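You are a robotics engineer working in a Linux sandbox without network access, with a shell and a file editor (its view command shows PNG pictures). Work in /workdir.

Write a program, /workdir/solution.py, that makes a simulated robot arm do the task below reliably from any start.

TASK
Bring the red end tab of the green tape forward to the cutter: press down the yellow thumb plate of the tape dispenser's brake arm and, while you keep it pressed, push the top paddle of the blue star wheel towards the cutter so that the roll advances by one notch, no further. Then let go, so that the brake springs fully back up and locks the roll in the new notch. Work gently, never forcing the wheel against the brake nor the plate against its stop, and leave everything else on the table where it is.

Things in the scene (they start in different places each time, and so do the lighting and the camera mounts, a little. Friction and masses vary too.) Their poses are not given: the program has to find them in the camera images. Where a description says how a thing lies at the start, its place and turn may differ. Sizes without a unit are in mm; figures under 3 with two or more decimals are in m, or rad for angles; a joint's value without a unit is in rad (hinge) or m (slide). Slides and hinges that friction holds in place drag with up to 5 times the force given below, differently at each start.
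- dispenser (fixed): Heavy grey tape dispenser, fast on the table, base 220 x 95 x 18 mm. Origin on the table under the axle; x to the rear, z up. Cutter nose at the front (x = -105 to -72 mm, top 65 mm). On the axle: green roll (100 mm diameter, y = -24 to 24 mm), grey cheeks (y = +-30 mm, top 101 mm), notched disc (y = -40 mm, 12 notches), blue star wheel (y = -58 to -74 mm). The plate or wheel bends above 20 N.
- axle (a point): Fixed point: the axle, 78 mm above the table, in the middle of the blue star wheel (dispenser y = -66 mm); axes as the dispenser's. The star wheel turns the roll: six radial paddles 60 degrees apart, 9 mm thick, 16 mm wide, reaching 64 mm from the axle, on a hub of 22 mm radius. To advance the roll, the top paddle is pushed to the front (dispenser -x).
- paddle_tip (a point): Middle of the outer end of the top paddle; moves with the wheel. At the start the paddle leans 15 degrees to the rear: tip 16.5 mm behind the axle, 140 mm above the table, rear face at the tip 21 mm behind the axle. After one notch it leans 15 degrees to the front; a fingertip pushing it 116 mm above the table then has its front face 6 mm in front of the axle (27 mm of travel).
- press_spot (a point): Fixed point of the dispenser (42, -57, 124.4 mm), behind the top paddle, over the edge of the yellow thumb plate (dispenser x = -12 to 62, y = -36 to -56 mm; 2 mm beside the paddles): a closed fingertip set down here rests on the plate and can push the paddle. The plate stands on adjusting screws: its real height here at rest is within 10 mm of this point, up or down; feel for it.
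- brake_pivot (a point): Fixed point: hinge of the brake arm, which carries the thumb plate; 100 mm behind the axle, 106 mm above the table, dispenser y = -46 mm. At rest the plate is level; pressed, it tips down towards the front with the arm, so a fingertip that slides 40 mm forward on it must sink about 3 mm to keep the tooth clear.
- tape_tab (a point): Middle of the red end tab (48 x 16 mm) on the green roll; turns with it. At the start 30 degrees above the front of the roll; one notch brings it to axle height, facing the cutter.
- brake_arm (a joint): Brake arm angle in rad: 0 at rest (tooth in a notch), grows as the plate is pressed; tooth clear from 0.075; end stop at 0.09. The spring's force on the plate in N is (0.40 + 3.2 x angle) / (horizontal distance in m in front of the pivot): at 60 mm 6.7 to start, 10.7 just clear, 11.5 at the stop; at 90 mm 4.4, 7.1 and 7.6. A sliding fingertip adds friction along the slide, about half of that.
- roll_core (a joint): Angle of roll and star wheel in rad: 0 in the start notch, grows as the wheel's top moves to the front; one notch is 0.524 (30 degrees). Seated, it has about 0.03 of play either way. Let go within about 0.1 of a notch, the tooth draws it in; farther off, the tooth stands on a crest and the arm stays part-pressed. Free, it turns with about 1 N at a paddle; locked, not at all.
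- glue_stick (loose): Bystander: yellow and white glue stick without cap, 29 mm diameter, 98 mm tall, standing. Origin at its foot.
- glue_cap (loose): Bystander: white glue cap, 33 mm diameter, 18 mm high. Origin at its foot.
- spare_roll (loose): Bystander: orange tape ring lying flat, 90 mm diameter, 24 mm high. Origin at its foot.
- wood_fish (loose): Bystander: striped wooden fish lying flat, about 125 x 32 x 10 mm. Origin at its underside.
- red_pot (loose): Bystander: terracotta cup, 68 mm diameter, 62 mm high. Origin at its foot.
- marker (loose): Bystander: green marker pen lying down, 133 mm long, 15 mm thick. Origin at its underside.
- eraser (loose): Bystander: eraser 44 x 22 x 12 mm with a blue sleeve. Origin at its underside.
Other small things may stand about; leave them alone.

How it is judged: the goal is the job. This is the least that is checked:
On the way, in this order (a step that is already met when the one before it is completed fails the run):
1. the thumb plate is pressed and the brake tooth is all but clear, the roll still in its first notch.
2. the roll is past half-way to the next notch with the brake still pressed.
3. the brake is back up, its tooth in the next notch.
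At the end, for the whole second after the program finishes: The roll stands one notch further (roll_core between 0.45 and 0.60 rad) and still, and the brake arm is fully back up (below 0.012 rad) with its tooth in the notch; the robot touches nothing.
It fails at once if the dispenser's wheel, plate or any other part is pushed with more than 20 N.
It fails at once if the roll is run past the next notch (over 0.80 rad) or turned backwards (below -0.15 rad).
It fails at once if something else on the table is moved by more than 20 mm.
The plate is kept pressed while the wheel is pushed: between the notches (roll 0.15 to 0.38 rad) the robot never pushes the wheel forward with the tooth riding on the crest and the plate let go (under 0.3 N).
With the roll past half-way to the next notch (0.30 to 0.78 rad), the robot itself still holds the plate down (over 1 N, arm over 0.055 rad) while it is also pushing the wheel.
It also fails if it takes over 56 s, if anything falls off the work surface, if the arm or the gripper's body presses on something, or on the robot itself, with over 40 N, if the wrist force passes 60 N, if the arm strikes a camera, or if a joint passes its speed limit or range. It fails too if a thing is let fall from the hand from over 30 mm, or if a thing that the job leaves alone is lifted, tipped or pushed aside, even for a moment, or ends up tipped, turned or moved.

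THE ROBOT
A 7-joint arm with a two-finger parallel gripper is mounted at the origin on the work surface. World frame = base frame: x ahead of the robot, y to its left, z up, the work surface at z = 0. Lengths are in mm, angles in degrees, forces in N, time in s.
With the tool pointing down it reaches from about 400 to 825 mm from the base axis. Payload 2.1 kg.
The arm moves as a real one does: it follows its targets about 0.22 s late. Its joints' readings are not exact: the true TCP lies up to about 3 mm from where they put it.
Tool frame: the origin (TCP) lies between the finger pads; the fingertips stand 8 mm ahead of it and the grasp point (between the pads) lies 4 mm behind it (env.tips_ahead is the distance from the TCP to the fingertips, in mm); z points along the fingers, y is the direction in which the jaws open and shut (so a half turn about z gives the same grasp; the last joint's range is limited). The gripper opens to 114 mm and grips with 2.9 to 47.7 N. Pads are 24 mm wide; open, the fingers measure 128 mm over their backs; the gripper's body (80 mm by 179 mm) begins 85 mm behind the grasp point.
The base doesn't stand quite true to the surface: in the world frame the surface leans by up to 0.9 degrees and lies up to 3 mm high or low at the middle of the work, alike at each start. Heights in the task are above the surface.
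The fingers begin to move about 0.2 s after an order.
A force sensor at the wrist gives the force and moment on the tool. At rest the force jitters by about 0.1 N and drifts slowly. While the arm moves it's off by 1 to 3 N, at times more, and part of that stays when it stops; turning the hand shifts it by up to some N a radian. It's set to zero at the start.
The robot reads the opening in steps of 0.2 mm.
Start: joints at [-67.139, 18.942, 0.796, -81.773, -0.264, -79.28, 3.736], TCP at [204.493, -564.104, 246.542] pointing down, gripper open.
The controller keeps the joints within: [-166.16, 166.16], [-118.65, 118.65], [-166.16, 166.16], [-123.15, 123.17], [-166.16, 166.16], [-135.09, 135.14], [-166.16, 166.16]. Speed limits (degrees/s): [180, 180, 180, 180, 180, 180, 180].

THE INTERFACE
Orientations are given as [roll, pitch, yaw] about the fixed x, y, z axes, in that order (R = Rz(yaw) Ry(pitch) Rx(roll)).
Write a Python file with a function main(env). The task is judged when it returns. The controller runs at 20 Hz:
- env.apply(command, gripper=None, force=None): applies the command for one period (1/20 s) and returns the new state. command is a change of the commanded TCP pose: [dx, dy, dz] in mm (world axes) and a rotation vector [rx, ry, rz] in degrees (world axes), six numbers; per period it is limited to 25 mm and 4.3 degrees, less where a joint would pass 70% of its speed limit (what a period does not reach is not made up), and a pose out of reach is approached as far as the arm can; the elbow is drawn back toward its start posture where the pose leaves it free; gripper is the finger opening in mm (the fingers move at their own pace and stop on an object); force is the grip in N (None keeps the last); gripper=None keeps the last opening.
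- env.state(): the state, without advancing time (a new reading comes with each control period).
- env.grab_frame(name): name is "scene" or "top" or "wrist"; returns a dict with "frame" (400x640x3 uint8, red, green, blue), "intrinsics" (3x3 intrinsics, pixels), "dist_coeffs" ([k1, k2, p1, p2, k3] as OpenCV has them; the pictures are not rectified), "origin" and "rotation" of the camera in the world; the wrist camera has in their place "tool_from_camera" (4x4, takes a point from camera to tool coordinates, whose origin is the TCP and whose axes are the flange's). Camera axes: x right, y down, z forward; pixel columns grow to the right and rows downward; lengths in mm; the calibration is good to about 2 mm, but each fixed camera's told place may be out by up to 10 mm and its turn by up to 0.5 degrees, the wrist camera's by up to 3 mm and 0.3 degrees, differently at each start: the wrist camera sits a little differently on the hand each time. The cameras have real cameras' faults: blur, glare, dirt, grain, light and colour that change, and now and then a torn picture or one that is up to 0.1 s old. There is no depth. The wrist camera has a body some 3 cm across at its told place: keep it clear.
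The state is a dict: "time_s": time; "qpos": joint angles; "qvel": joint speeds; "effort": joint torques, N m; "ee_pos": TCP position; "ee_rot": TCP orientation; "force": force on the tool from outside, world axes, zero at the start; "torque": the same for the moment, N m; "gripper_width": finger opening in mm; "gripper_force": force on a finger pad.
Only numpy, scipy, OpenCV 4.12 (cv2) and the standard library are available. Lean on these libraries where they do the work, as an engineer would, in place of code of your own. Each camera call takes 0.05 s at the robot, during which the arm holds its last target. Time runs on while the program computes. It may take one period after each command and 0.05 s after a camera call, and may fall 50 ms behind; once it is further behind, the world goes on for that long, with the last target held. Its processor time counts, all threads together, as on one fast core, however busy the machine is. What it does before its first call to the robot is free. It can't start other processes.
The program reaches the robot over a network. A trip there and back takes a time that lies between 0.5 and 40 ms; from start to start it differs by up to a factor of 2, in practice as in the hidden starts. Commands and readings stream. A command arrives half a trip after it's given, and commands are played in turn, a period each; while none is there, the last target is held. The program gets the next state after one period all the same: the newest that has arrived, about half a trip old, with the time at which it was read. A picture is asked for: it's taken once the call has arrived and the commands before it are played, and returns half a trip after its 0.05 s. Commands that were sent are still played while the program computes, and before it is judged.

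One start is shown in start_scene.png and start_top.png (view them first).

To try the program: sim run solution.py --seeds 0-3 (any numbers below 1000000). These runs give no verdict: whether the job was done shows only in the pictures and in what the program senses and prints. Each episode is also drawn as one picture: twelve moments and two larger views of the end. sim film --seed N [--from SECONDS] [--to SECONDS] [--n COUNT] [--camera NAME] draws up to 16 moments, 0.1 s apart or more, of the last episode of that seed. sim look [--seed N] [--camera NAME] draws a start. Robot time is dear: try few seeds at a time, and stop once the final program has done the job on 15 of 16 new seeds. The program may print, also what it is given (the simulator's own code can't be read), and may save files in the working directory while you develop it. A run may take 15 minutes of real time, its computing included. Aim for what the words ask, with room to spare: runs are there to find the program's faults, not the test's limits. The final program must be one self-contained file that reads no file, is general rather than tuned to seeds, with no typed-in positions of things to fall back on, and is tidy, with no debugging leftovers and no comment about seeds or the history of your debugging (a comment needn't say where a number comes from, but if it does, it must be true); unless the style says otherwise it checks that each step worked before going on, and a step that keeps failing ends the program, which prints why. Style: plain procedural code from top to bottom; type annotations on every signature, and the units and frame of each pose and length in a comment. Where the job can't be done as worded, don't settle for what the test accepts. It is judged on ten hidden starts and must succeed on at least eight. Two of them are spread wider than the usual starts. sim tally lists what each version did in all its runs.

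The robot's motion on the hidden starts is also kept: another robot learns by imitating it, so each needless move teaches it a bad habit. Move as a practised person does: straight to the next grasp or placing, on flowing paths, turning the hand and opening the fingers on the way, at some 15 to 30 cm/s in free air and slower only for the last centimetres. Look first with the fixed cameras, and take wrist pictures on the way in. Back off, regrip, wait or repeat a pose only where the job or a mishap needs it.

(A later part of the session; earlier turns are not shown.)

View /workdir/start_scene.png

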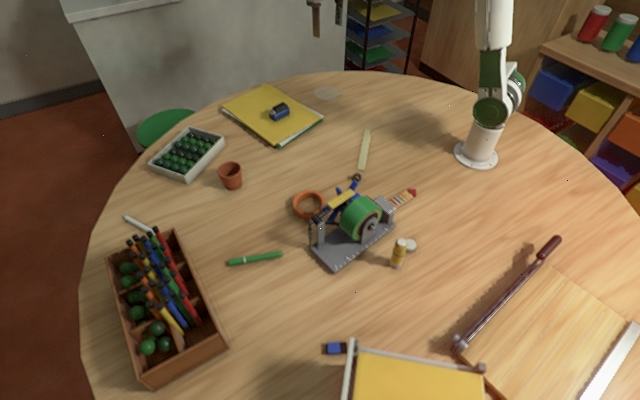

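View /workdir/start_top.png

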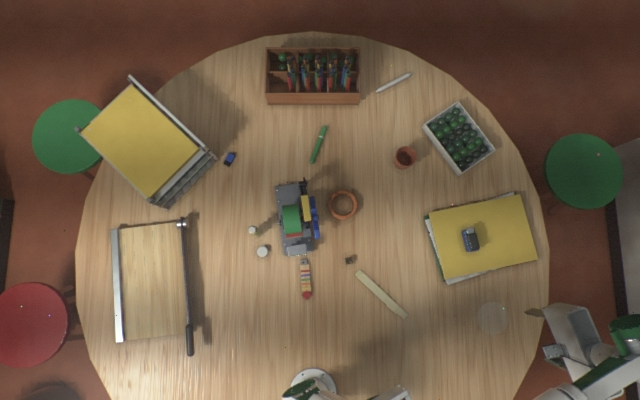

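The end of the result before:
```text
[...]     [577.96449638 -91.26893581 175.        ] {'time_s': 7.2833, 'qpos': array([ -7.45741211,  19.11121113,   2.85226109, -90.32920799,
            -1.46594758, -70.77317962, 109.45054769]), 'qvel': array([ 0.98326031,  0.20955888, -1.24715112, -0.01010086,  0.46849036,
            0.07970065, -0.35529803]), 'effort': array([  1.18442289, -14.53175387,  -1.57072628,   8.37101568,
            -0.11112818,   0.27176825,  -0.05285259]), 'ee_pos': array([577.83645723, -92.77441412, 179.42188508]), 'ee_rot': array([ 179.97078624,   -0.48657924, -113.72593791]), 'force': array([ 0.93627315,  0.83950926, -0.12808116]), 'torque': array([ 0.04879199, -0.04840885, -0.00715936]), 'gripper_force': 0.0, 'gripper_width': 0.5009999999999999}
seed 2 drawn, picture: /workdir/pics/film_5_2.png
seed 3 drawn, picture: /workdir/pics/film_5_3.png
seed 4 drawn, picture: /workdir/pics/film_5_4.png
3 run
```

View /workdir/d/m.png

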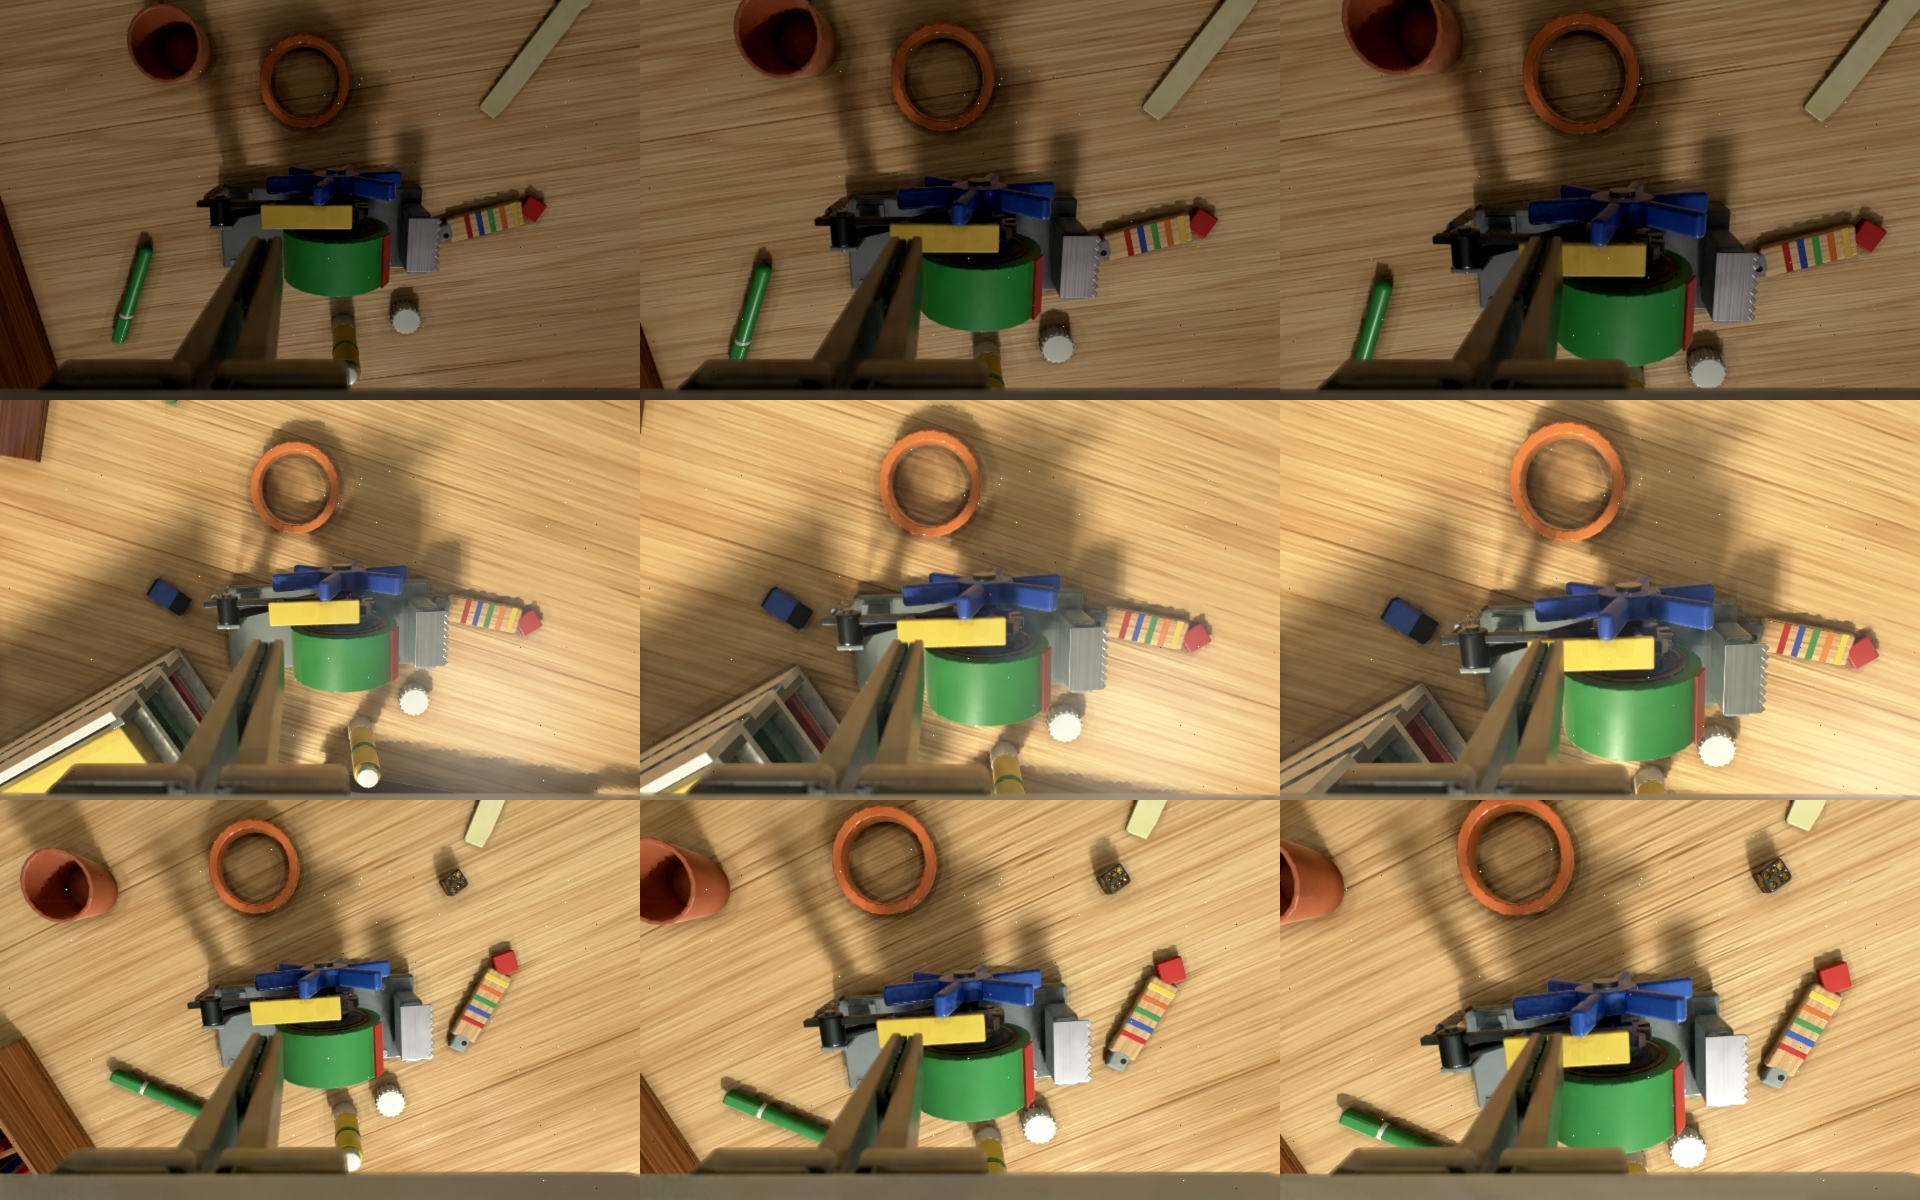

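```bash
cd /workdir; cat > a.py <<'E'
import cv2,numpy as np,glob,pickle
from scipy.spatial.transform import Rotation as Rot
np.set_printoptions(precision=2,suppress=True,linewidth=200)
H=[pickle.load(open(p,'rb')) for p in sorted(glob.glob('d/h_*'))]
o=[]
for h in H:
    f,s=h['pics'][2]; T=np.linalg.inv(f['tool_from_camera']);K=f['intrinsics']
    im=cv2.resize(f['frame'][160:400,160:460,::-1],None,fx=3,fy=3,interpolation=cv2.INTER_CUBIC)
    for p in [(12,7,8),(12,-7,8),(-12,7,8),(-12,-7,8),(12,0,8),(12,7,-16),(12,-7,-16),(12,0,-16),(12,0,-60)]:
        c=K@(T@np.r_[p,1])[:3]; c=c[:2]/c[2]
        cv2.circle(im,tuple(np.round((c-160+.5)*3-.5).astype(int)),2,(255,0,255),-1)
    o.append(im); print(f['tool_from_camera'],f['intrinsics'],f['dist_coeffs'])
cv2.imwrite('d/m.png',np.vstack([np.hstack(o[:2]),np.hstack([o[2],o[2]*0])]))
for c,s in H[1]['log'][:14]+H[1]['log'][14::3]: print(round(s['time_s'],3),c,s['ee_pos']-c,s['ee_rot'],s['force'],s['gripper_width'])
E
python3 a.py
```

View /workdir/d/m.png

View /workdir/pics/film_5_3.png

```text
[[  -0.     -0.97   -0.24   71.64]
 [   1.     -0.     -0.     25.42]
 [  -0.     -0.24    0.97 -171.63]
 [   0.      0.      0.      1.  ]] [[406.78   0.   319.8 ]
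 [  0.   406.78 202.99]
 [  0.     0.     1.  ]] [0. 0. 0. 0. 0.]
[[  -0.     -0.97   -0.24   71.64]
 [   1.     -0.     -0.     25.42]
 [  -0.     -0.24    0.97 -171.63]
 [   0.      0.      0.      1.  ]] [[406.78   0.   319.8 ]
 [  0.   406.78 202.99]
 [  0.     0.     1.  ]] [0. 0. 0. 0. 0.]
[[  -0.     -0.97   -0.24   71.64]
 [   1.     -0.     -0.     25.42]
 [  -0.     -0.24    0.97 -171.63]
 [   0.      0.      0.      1.  ]] [[406.78   0.   319.8 ]
 [  0.   406.78 202.99]
 [  0.     0.     1.  ]] [0. 0. 0. 0. 0.]
0.275 [ 204.46 -562.56  242.06] [0.33 0.05 0.02] [-179.96    0.47  -70.  ] [ 0.53 -0.02 -0.05] 113.55999999999999
0.325 [ 204.54 -562.41  242.07] [ 0.25 -0.07 -0.01] [-179.96    0.47  -70.  ] [ 0.68  0.23 -0.3 ] 113.55999999999999
0.375 [ 204.75 -562.03  242.08] [-0.17 -0.53 -0.  ] [-179.97    0.47  -70.01] [ 0.62  0.12 -0.52] 113.55999999999999
0.425 [ 205.14 -561.3   242.11] [-0.5  -1.18 -0.05] [-179.97    0.48  -70.01] [ 0.51  0.04 -0.31] 113.55999999999999
0.475 [ 205.78 -560.14  242.15] [-1.06 -2.33 -0.08] [-179.96    0.48  -70.  ] [ 0.81  0.33 -0.11] 112.55799999999999
0.525 [ 206.69 -558.47  242.22] [-2.14 -4.08 -0.14] [-179.98    0.48  -70.03] [ 0.34 -0.16 -0.12] 108.04899999999999
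0.575 [ 207.92 -556.2   242.3 ] [-3.08 -6.2  -0.08] [-179.97    0.46  -70.04] [ 0.44  0.3  -0.18] 102.037
0.625 [ 209.51 -553.27  242.41] [-4.01 -8.85  0.65] [-179.97    0.38  -70.05] [ 0.8   0.23 -0.07] 95.691
0.675 [ 211.49 -549.64  242.55] [ -5.43 -11.68   1.46] [-179.98    0.29  -70.07] [ 0.58  0.34 -0.38] 89.011
0.725 [ 213.88 -545.24  242.71] [ -7.09 -14.7    2.02] [-179.99    0.21  -70.1 ] [ 0.37 -0.27 -0.03] 82.331
0.775 [ 216.71 -540.05  242.91] [ -8.87 -17.84   2.4 ] [-179.99    0.15  -70.12] [ 0.42 -0.45  0.16] 75.484
0.825 [ 219.98 -534.02  243.13] [-10.68 -21.14   2.68] [-180.      0.11  -70.13] [ 0.76 -0.06  0.23] 68.804
0.875 [ 223.72 -527.15  243.39] [-12.58 -24.61   2.87] [180.     0.07 -70.15] [ 1.09 -0.34  0.08] 61.957
0.925 [ 227.93 -519.41  243.68] [-14.57 -28.25   2.98] [180.     0.05 -70.17] [ 0.27 -0.2   0.19] 55.277
0.975 [ 232.62 -510.8   244.  ] [-16.74 -32.04   3.07] [179.99   0.02 -70.2 ] [0.4  0.08 0.92] 48.597
1.125 [ 249.53 -479.71  245.17] [-23.79 -44.03   3.06] [179.97  -0.03 -70.36] [ 0.28 -0.35  0.15] 28.223
1.275 [ 270.56 -441.04  246.62] [-29.38 -55.69   2.85] [179.99  -0.06 -70.38] [-0.08 -1.07  0.52] 8.015999999999998
1.425 [ 295.34 -395.5   248.33] [-34.87 -66.81   2.67] [-179.99   -0.09  -70.46] [ 0.56 -1.07 -1.29] 0.5009999999999999
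1.575 [ 323.26 -344.17  250.25] [-39.66 -76.64   2.51] [-179.96   -0.13  -70.54] [0.12 0.68 0.12] 0.5009999999999999
1.725 [ 353.59 -288.41  252.34] [-44.8  -85.53   2.38] [-179.96   -0.18  -70.81] [ 0.75 -0.82 -0.97] 0.5009999999999999
1.875 [ 385.48 -229.78  254.54] [-48.69 -91.67   2.25] [179.96  -0.11 -71.09] [ 0.42 -0.56  0.73] 0.5009999999999999
2.025 [ 418.01 -169.99  256.78] [-50.34 -94.94   2.13] [179.88  -0.08 -71.26] [-0.18  1.01 -0.42] 0.5009999999999999
2.175 [ 450.21 -110.79  259.  ] [-50.35 -95.87   2.1 ] [179.81  -0.14 -71.46] [ 0.63  1.17 -0.28] 0.5009999999999999
2.325 [481.16 -53.89 261.13] [-49.33 -92.29   1.02] [179.84  -0.26 -71.66] [ 0.76  0.39 -0.7 ] 0.5009999999999999
2.475 [509.98  -0.92 263.12] [-47.35 -85.55   1.43] [179.69  -0.31 -71.76] [-0.16 -0.06 -0.34] 0.5009999999999999
2.625 [535.87  46.69 264.9 ] [-43.71 -79.07   1.91] [179.73  -0.45 -71.96] [ 0.54 -0.21  0.01] 0.5009999999999999
2.775 [558.21  87.75 266.44] [-39.14 -69.82   2.43] [179.75  -0.51 -72.1 ] [ 0.66  1.43 -1.17] 0.5009999999999999
2.925 [576.52 121.41 267.7 ] [-32.62 -58.47   3.  ] [179.98  -0.56 -72.24] [ 0.31  1.26 -0.36] 0.5009999999999999
3.075 [590.58 147.26 268.67] [-26.86 -46.48   3.49] [179.99  -0.55 -72.37] [ 0.57  0.29 -0.28] 0.5009999999999999
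3.225 [600.42 165.35 269.35] [-20.58 -36.12   3.82] [179.98  -0.6  -72.69] [ 0.82 -0.25 -0.23] 0.5009999999999999
3.375 [606.38 176.31 269.76] [-14.73 -23.94   4.19] [179.98  -0.59 -72.71] [0.27 0.27 0.54] 0.5009999999999999
3.525 [609.16 181.41 269.95] [ -8.45 -13.85   4.63] [-180.     -0.57  -72.67] [1.05 0.15 0.13] 0.5009999999999999
3.675 [609.84 182.67 270.  ] [-3.58 -6.79  4.51] [179.99  -0.52 -72.71] [ 0.33 -0.36  0.1 ] 0.5009999999999999
3.825 [609.85 182.69 270.  ] [-0.94 -3.65  4.47] [179.98  -0.55 -72.77] [0.47 0.22 0.18] 0.5009999999999999
3.975 [609.85 182.69 270.  ] [-0.15 -2.48  4.47] [179.98  -0.52 -72.78] [0.52 0.15 0.14] 0.5009999999999999
4.125 [609.85 182.69 270.  ] [-0.   -2.08  4.49] [179.97  -0.5  -72.76] [ 0.53 -0.16  0.11] 0.5009999999999999
4.275 [609.85 182.69 270.  ] [-0.1  -1.88  4.47] [179.95  -0.5  -72.73] [0.65 0.02 0.07] 0.5009999999999999
4.508 [609.85 182.69 269.12] [-0.36 -1.77  5.35] [179.91  -0.5  -72.71] [0.67 0.21 0.21] 0.5009999999999999
4.658 [609.85 182.69 260.1 ] [-0.42 -1.77 13.83] [179.9   -0.5  -72.71] [0.75 0.13 0.38] 0.5009999999999999
4.808 [609.85 182.69 242.5 ] [ 1.23 -1.37 27.95] [-179.83   -0.48  -72.74] [ 1.16  0.64 -0.01] 0.5009999999999999
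4.958 [609.85 182.69 224.9 ] [ 0.99 -1.19 31.33] [-179.89   -0.47  -72.71] [ 0.03 -0.07 -0.53] 0.5009999999999999
5.108 [609.85 182.69 215.88] [-0.11 -1.62 22.95] [179.9   -0.49 -72.7 ] [ 0.87 -0.67 -0.97] 0.5009999999999999
5.258 [609.85 182.69 215.  ] [-0.23 -1.61 11.29] [179.89  -0.48 -72.7 ] [ 0.8   0.15 -0.15] 0.5009999999999999
5.408 [609.85 182.69 215.  ] [-0.11 -1.34  6.39] [179.95  -0.48 -72.68] [ 0.23  0.48 -0.  ] 0.5009999999999999
5.558 [609.85 182.69 215.  ] [-0.34  0.22  5.06] [179.99  -0.42 -72.53] [0.1  0.31 0.21] 0.5009999999999999
5.708 [609.85 182.69 215.  ] [-0.83  0.43  4.15] [179.94  -0.42 -72.49] [ 0.98 -0.18  0.19] 0.5009999999999999
5.942 [609.85 182.69 214.91] [-1.5  -1.57  3.05] [179.78  -0.48 -72.64] [ 0.21  0.22 -0.02] 0.5009999999999999
6.092 [609.85 182.69 210.86] [-0.75 -1.63  7.67] [179.88  -0.49 -72.68] [0.3  0.31 0.03] 0.5009999999999999
6.242 [609.85 182.69 199.64] [ 0.49 -1.31 17.7 ] [-179.94   -0.48  -72.7 ] [ 0.43 -0.09 -0.03] 0.5009999999999999
6.392 [609.85 182.69 186.01] [ 2.18 -0.73 24.79] [-179.69   -0.46  -72.71] [ 0.47  0.26 -0.54] 0.5009999999999999
6.542 [609.85 182.69 176.95] [ 0.69 -1.29 20.99] [-179.95   -0.47  -72.7 ] [ 1.41 -0.15 -0.05] 0.5009999999999999
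6.692 [609.85 182.69 175.  ] [ 0.18 -1.43 11.94] [179.97  -0.48 -72.7 ] [ 0.62  0.03 -0.81] 0.5009999999999999
6.842 [609.85 182.69 175.  ] [ 0.07 -1.49  6.62] [179.97  -0.48 -72.7 ] [0.88 0.16 0.  ] 0.5009999999999999
6.992 [609.85 182.69 175.  ] [ 0.12 -1.48  5.16] [180.    -0.48 -72.7 ] [0.49 0.   0.15] 0.5009999999999999
7.142 [609.85 182.69 175.  ] [-0.09 -1.54  4.56] [179.97  -0.49 -72.7 ] [0.86 0.14 0.18] 0.5009999999999999
7.292 [609.85 182.69 175.  ] [-0.48 -1.69  4.05] [179.92  -0.49 -72.69] [0.25 0.   0.18] 0.5009999999999999
```

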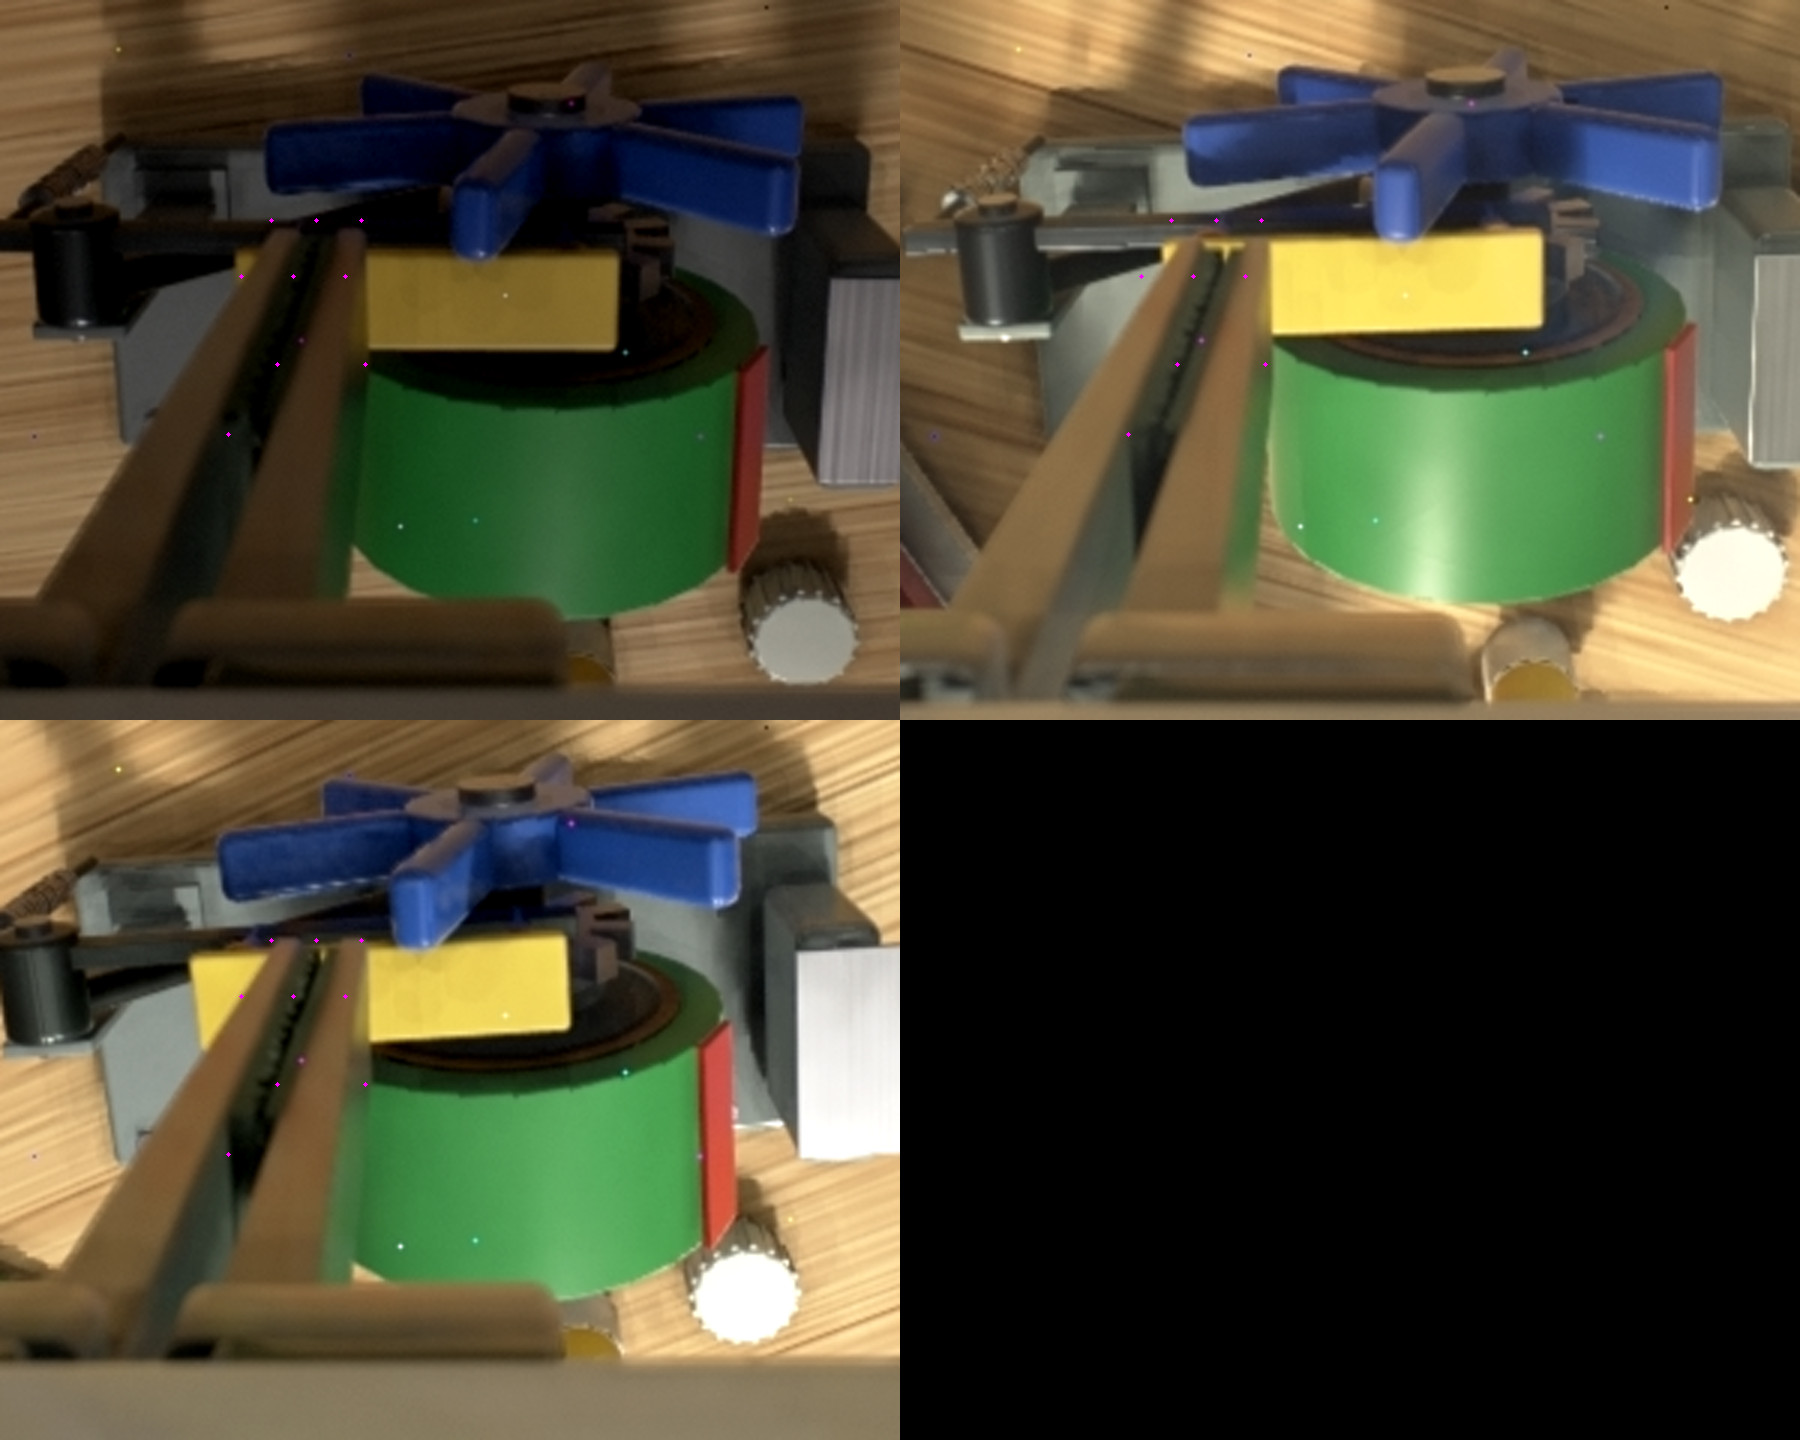

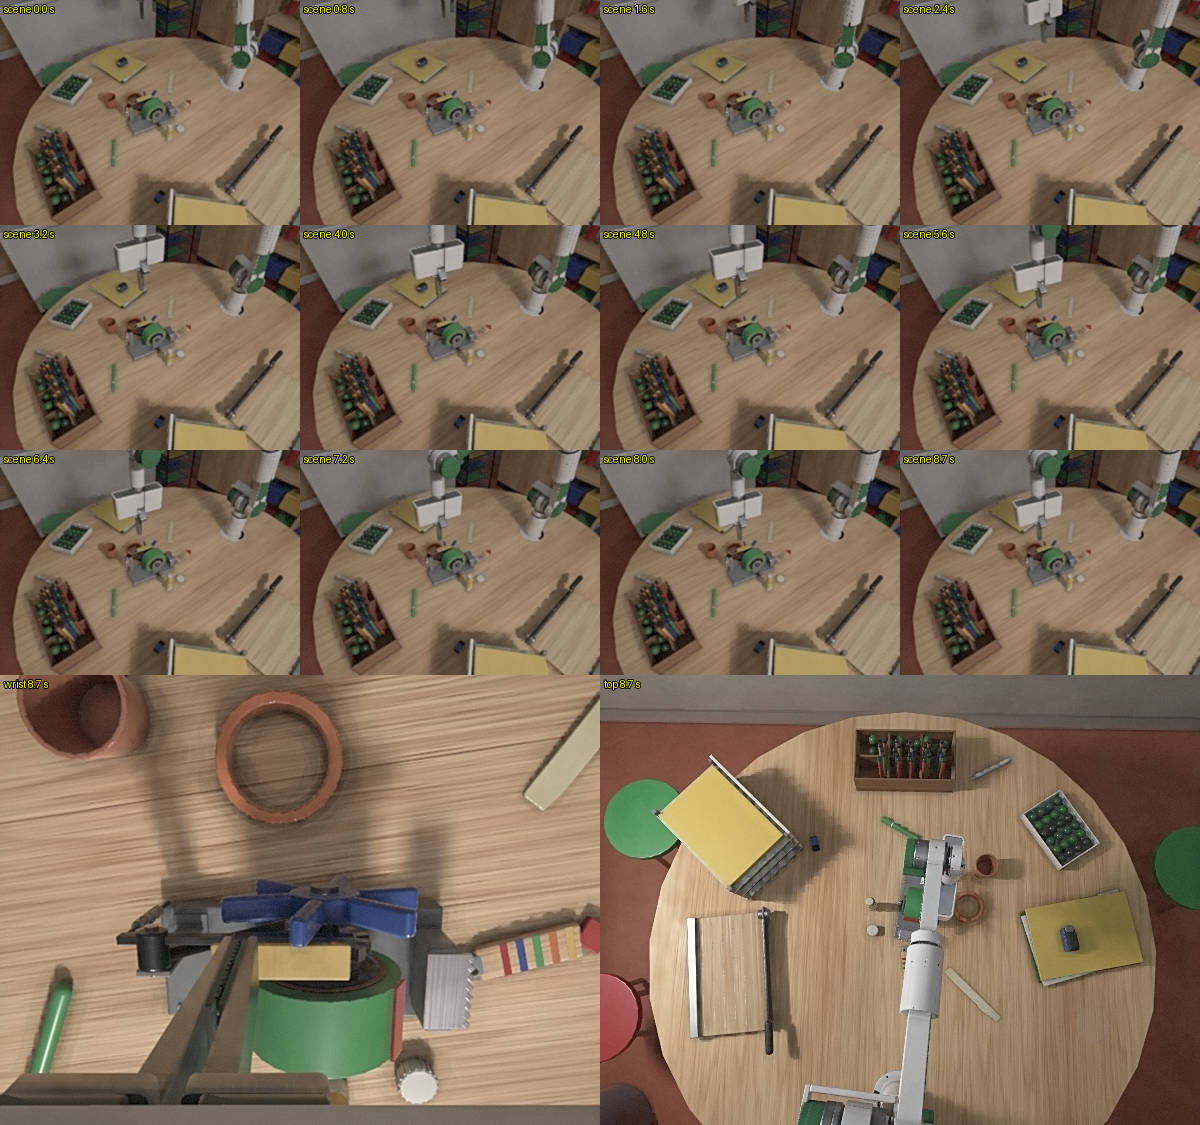

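```bash
cd /workdir; cat > vis.py <<'E'
import cv2
import numpy as np
from scipy.optimize import least_squares
from scipy.spatial.transform import Rotation

AXLE_Z = 78.0
PLATE_X = (-12.0, 62.0)
PLATE_Y = (-56.0, -36.0)
PLATE_Z = 124.4
WHEEL_Y = (-74.0, -58.0)
PADDLE_REACH = 64.0
PADDLE_HALF = 4.5
HUB_RADIUS = 22.0
START_LEAN = np.radians(15.0)
ROLL_RADIUS = 50.0

def euler(a): return Rotation.from_euler("xyz", a, degrees=True)

def make_view(shot, state=None):
    if "tool_from_camera" in shot:
        hand = euler(state["ee_rot"]); m = shot["tool_from_camera"]
        origin = state["ee_pos"] + hand.apply(m[:3, 3]); rot = hand.as_matrix() @ m[:3, :3]
    else:
        origin, rot = shot["origin"], euler(shot["rotation"]).as_matrix()
    K = shot["intrinsics"]
    img = cv2.medianBlur(shot["frame"], 3)
    if np.any(shot["dist_coeffs"]): img = cv2.undistort(img, K, shot["dist_coeffs"])
    return {"image": img, "K": K, "origin": origin, "rotation": rot}

def to_world(pose, pts):
    c, s = np.cos(pose[3]), np.sin(pose[3])
    return np.asarray(pts) @ np.array([[c, s, 0], [-s, c, 0], [0, 0, 1]]) + pose[:3]

def project(view, pts):
    p = (pts - view["origin"]) @ view["rotation"] @ view["K"].T
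    return p[..., :2] / p[..., 2:]

def colours(image):
    r, g, b = cv2.split(image.astype(np.float32))
    top = np.maximum(np.maximum(r, g), b) + 15
    return {"green": (g - np.maximum(r, b)) / top, "blue": (b - np.maximum(r, g)) / top, "yellow": (np.minimum(r, g) - b) / top}

def find_dispenser(view):
    col = colours(view["image"])
    soft = {"green": np.clip(col["green"] / .25, 0, 1), "blue": np.clip(col["blue"] / .25, 0, 1), "yellow": np.clip((col["yellow"] - .2) / .25, 0, 1)}
    marks = {"green": [(x, y, AXLE_Z + np.sqrt(ROLL_RADIUS**2 - x * x)) for x in (-30, -10, 10, 30, 42) for y in (-16, 0, 16)],
             "yellow": [(x, y, PLATE_Z) for x in np.linspace(-6, 56, 8) for y in (-50, -42)],
             "blue": [(x, -66, 100) for x in np.linspace(-56, 56, 15)]}
    n, _, stats, centres = cv2.connectedComponentsWithStats((soft["green"] > .5).astype(np.uint8))
    best = (0, None)
    shifts = np.array([(x, y, 0) for x in range(-12, 13, 4) for y in range(-12, 13, 4)])
    for (u, v), area in zip(centres[1:], stats[1:, cv2.CC_STAT_AREA]):
        if not 150 < area < 1200: continue
        ray = view["rotation"] @ np.linalg.solve(view["K"], [u, v, 1])
        centre = view["origin"] + ray * (115 - view["origin"][2]) / ray[2]
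        for yaw in np.radians(np.arange(-180, 180, 4)):
            pose = np.array([centre[0], centre[1], 0, yaw])
            score = np.ones(len(shifts))
            for name, pts in marks.items():
                px = project(view, to_world(pose, pts)[None] + shifts[:, None]).astype(np.float32)
                score *= cv2.remap(soft[name], px, None, cv2.INTER_LINEAR).mean(1)
            i = score.argmax()
            if score[i] > best[0]: best = (score[i], pose + np.r_[shifts[i], 0])
    return best

def wheel_parts(roll):
    parts = []
    for k in range(6):
        a = START_LEAN - roll + k * np.pi / 3
        s, c = np.sin(a), np.cos(a)
        parts.append(np.array([(r * s + t * c, y, AXLE_Z + r * c - t * s) for r in (0, PADDLE_REACH) for t in (-PADDLE_HALF, PADDLE_HALF) for y in WHEEL_Y]))
    a = np.linspace(0, 2 * np.pi, 12, endpoint=False)
    parts.append(np.vstack([np.c_[HUB_RADIUS * np.sin(a), np.full(12, y), AXLE_Z + HUB_RADIUS * np.cos(a)] for y in WHEEL_Y]))
    return parts

def plate_parts(h):
    return [np.array([(x, y, h) for x in PLATE_X for y in PLATE_Y])]

def hulls(view, pose, parts):
    out = []
    for p in parts:
        px = project(view, to_world(pose, p))
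        out.append(px[cv2.convexHull(px.astype(np.float32), returnPoints=False).ravel()])
    return out

def outside(polys, pts):
    d = []
    for poly in polys:
        e = np.roll(poly, -1, 0) - poly
        n = np.c_[e[:, 1], -e[:, 0]] / np.linalg.norm(e, axis=1)[:, None]
        d.append((pts @ n.T - (poly * n).sum(1)).max(1))
    return np.min(d, 0)
E
cat > a.py <<'E'
import glob,pickle,time
from vis import *
np.set_printoptions(precision=2,suppress=True,linewidth=200)
H=[pickle.load(open(p,'rb')) for p in sorted(glob.glob('d/h_*'))]
for h in H+[pickle.load(open(p,'rb')) for p in sorted(glob.glob('d/s_*'))]:
    t=time.time(); s,p=find_dispenser(make_view(h['top'])); print(s,p[:3],np.degrees(p[3]),h.get('o'),h.get('yaw'),time.time()-t)
rows=[]
for h in H:
    f,s=h['pics'][1]; v=make_view(f,s); c=colours(v['image'])
    r,g,b=cv2.split(v['image'].astype(np.float32))
    ims=[c['blue']*400+100,c['yellow']*400,(b-r)/(b+r+20)*250+128]
    rows.append(np.hstack([cv2.resize(np.clip(i,0,255).astype(np.uint8)[140:290,220:440],None,fx=3,fy=3) for i in ims]))
cv2.imwrite('d/m.png',np.vstack(rows))
E
python3 a.py
```

View /workdir/d/m.png

```text
0.47873230555769924 [534.6  -43.67   0.  ] -8.0 [536.81 -42.37] -8.076890542218724 0.11648988723754883
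0.6707292301341294 [555.34 222.49   0.  ] 20.0 [556.58 225.75] 17.359569621694025 0.07436895370483398
0.5971238975449558 [559.86 -25.2    0.  ] -20.0 [566.05 -23.81] -23.671257323806227 0.08783221244812012
0.325857048638914 [614.09  26.2    0.  ] -8.0 None None 0.10995745658874512
0.68053108691687 [554.87 -73.07   0.  ] 4.0 None None 0.1276555061340332
```

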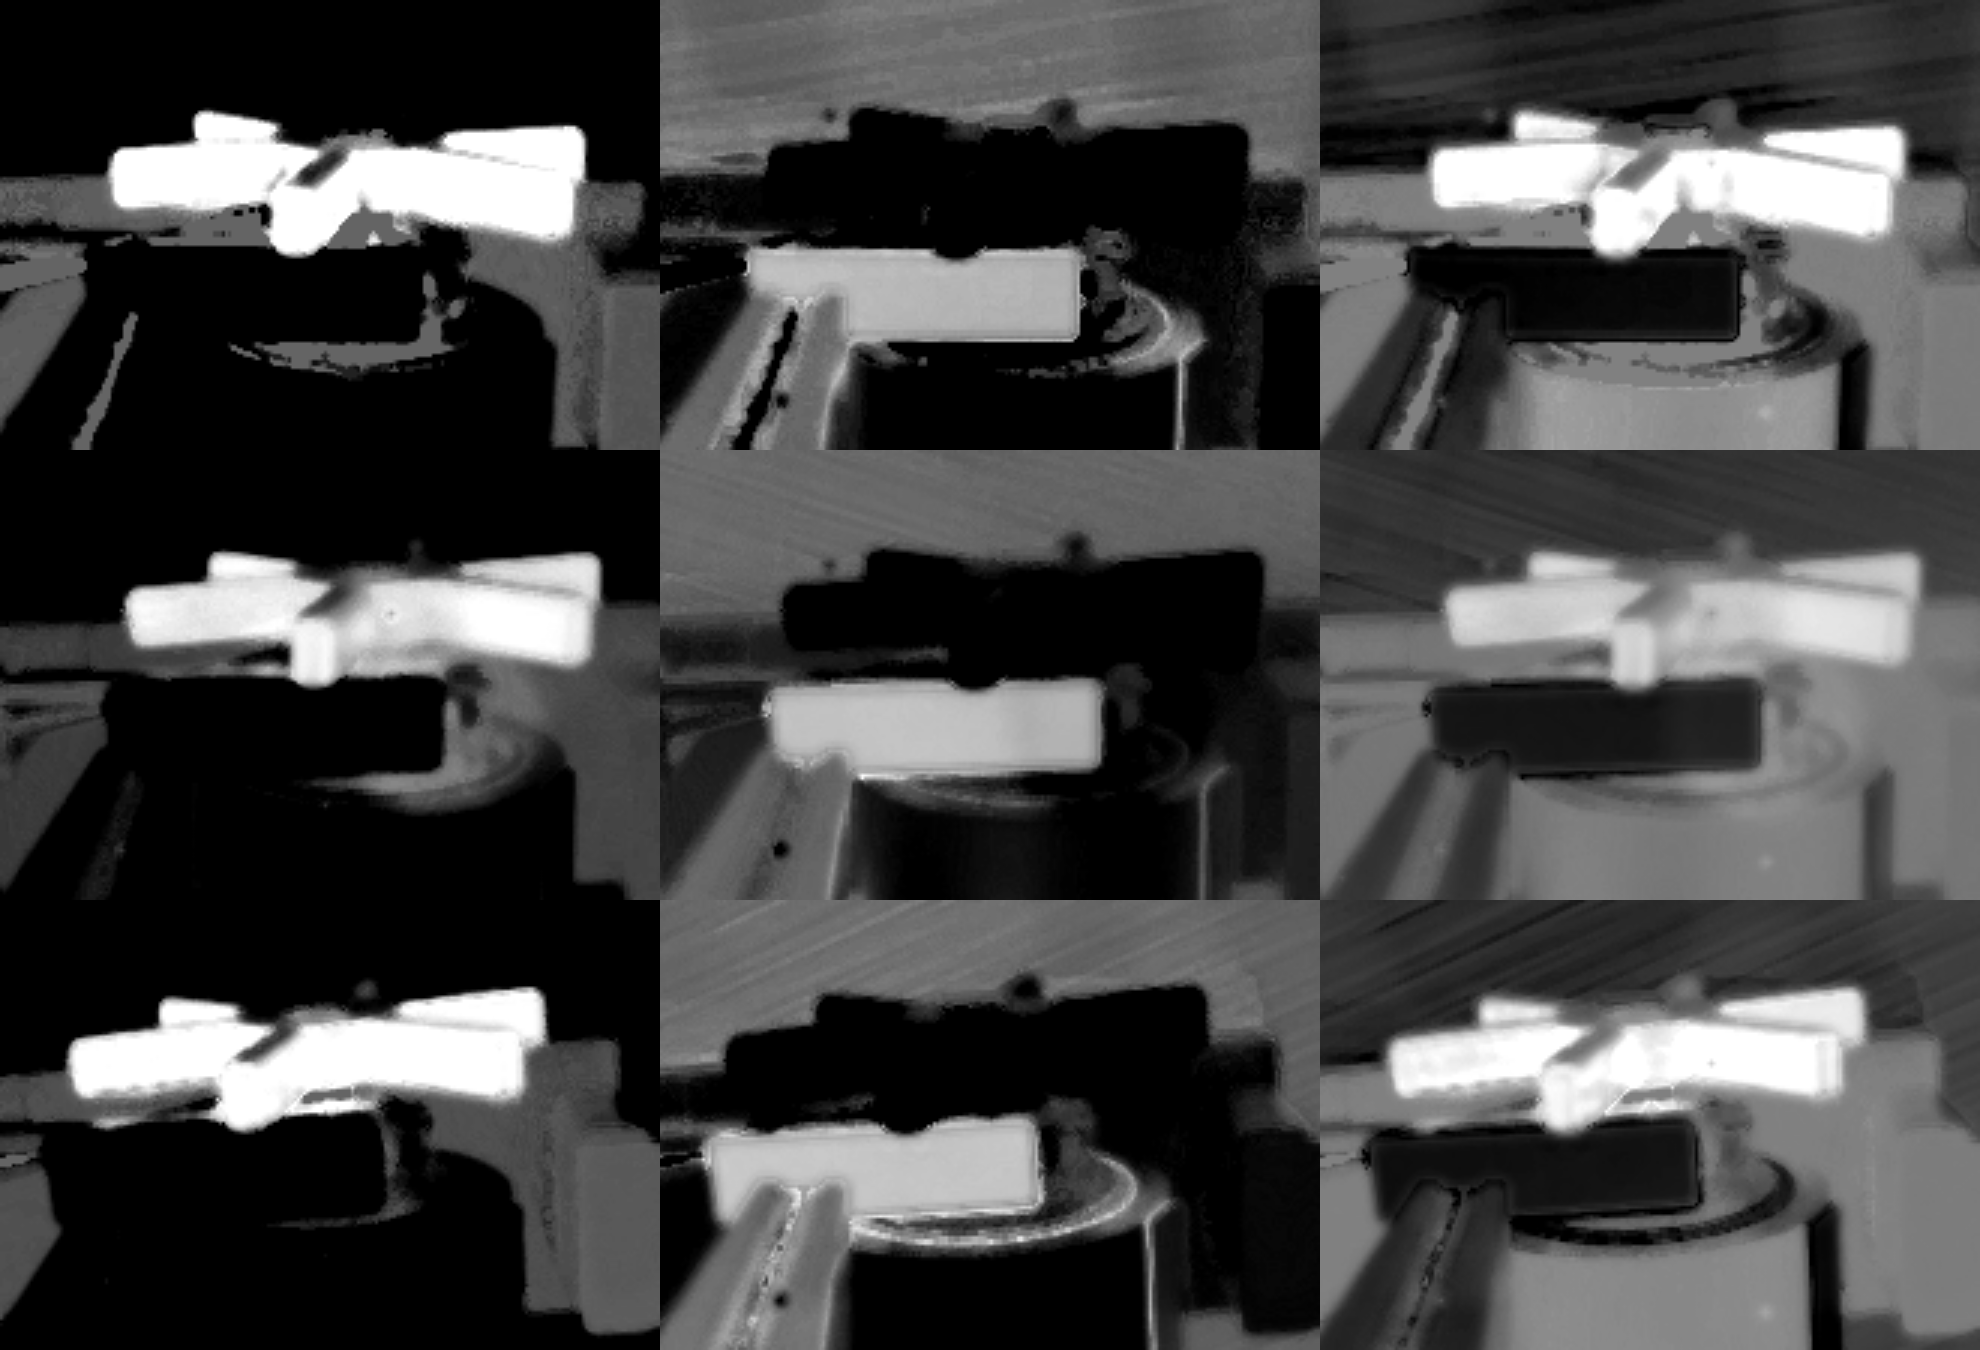

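```bash
cd /workdir; cat >> vis.py <<'E'

def outline(view, colour, polys, margin):
    u0, v0 = np.clip(np.vstack(polys).min(0) - margin, 0, (630, 390)).astype(int)
    u1, v1 = np.clip(np.vstack(polys).max(0) + margin, 10, (640, 400)).astype(int)
    crop = cv2.resize(view["image"][v0:v1, u0:u1], None, fx=2, fy=2)
    r, g, b = cv2.split(crop.astype(np.float32))
    strength = b - np.maximum(r, g) if colour == "blue" else np.minimum(r, g) - b - 1.0*np.abs(r - g)
    area = 4 * sum(cv2.contourArea(p.astype(np.float32)) for p in polys)
    level = np.quantile(strength, 1 - min(0.9, (0.2 if colour=="blue" else 0.4) * area / strength.size))
    mask = (strength > (0.35 if colour=="blue" else 0.5) * level).astype(np.uint8)
    mask = cv2.morphologyEx(mask, cv2.MORPH_OPEN, np.ones((5, 5), np.uint8))
    cs = cv2.findContours(mask, cv2.RETR_EXTERNAL, cv2.CHAIN_APPROX_NONE)[0]
    big = max(map(cv2.contourArea, cs))
    pts = np.vstack([c[::5, 0] for c in cs if cv2.contourArea(c) > (0.03 if colour=="blue" else .5) * big])
    return (pts + .5) / 2 - .5 + (u0, v0)

def fit(view, pose, h, roll, sig, margin=30):
    x0 = np.r_[pose, h, roll]
    blue = outline(view, "blue", hulls(view, pose, wheel_parts(roll)), margin)
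    yel = outline(view, "yellow", hulls(view, pose, plate_parts(h)), margin)
    def res(d):
        x = x0 + d * sig
        return np.r_[outside(hulls(view, x[:4], wheel_parts(x[5])), blue) + d[6:7].sum(), outside(hulls(view, x[:4], plate_parts(x[4])), yel), d]
    d = np.zeros(6)
    for sc in (5, 0.7):
        r = least_squares(res, d, loss="cauchy", f_scale=sc, max_nfev=15, diff_step=None, xtol=1e-3, ftol=1e-3); d = r.x
    return x0 + d * sig, np.mean(np.abs(r.fun[:len(blue)]) < 1.5), np.mean(np.abs(r.fun[len(blue):-6]) < 1.5), blue, yel

def draw(view, x, blue, yel, k=3):
    im = cv2.resize(view["image"][..., ::-1], None, fx=k, fy=k, interpolation=cv2.INTER_CUBIC)
    for p in hulls(view, x[:4], wheel_parts(x[5]) + plate_parts(x[4])):
        cv2.polylines(im, [np.round((p + .5) * k - .5).astype(np.int32)], True, (255, 255, 255), 1)
    for p in np.vstack([blue, yel]): cv2.circle(im, tuple(np.round((p + .5) * k - .5).astype(int)), 1, (0, 0, 255), -1)
    return im
E
cat > a.py <<'E'
import glob,pickle,time
from vis import *
np.set_printoptions(precision=3,suppress=True,linewidth=200)
H=[pickle.load(open(p,'rb')) for p in sorted(glob.glob('d/h_*'))]
rows=[]
for h in H:
    s,p=find_dispenser(make_view(h['top'])); print(p); ims=[]
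    for f,s in h['pics']:
        v=make_view(f,s); t=time.time()
        x,a,b,bl,ye=fit(v,p,PLATE_Z,0,np.array([10,10,4,.1,6,.03])); print(x,round(a,2),round(b,2),round(time.time()-t,3), x[2]+x[4])
        ims.append(draw(v,x,bl,ye)[450:900,660:1320])
    rows.append(np.hstack(ims))
cv2.imwrite('d/m.png',np.vstack(rows))
E
python3 a.py
```

View /workdir/d/m.png

```text
[534.598 -43.673   0.     -0.14 ]
[536.349 -33.815  -9.566  -0.152 131.086  -0.004] 0.53 0.97 0.11 121.52002763014613
[535.29  -33.404 -10.791  -0.151 130.896  -0.015] 0.47 0.77 0.111 120.1048697469589
[534.874 -33.613  -9.129  -0.149 131.352  -0.016] 0.4 0.8 0.104 122.22342882069194
[555.343 222.487   0.      0.349]
[546.047 227.642 -12.886   0.323 131.613  -0.008] 0.56 0.99 0.143 118.7270151333309
[545.06  227.883  -6.82    0.328 122.982  -0.002] 0.38 0.81 0.12 116.1616882217382
[544.72  228.523 -13.52    0.324 130.335  -0.018] 0.45 0.82 0.154 116.81425191908977
[559.864 -25.203   0.     -0.349]
[571.931 -24.2   -12.454  -0.356 131.545  -0.006] 0.65 0.98 0.134 119.0912369317821
[570.937 -24.838  -8.061  -0.352 129.54   -0.008] 0.49 0.79 0.148 121.47840868777078
[571.316 -22.954 -14.575  -0.358 131.245  -0.026] 0.51 0.78 0.144 116.66990632450626
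```

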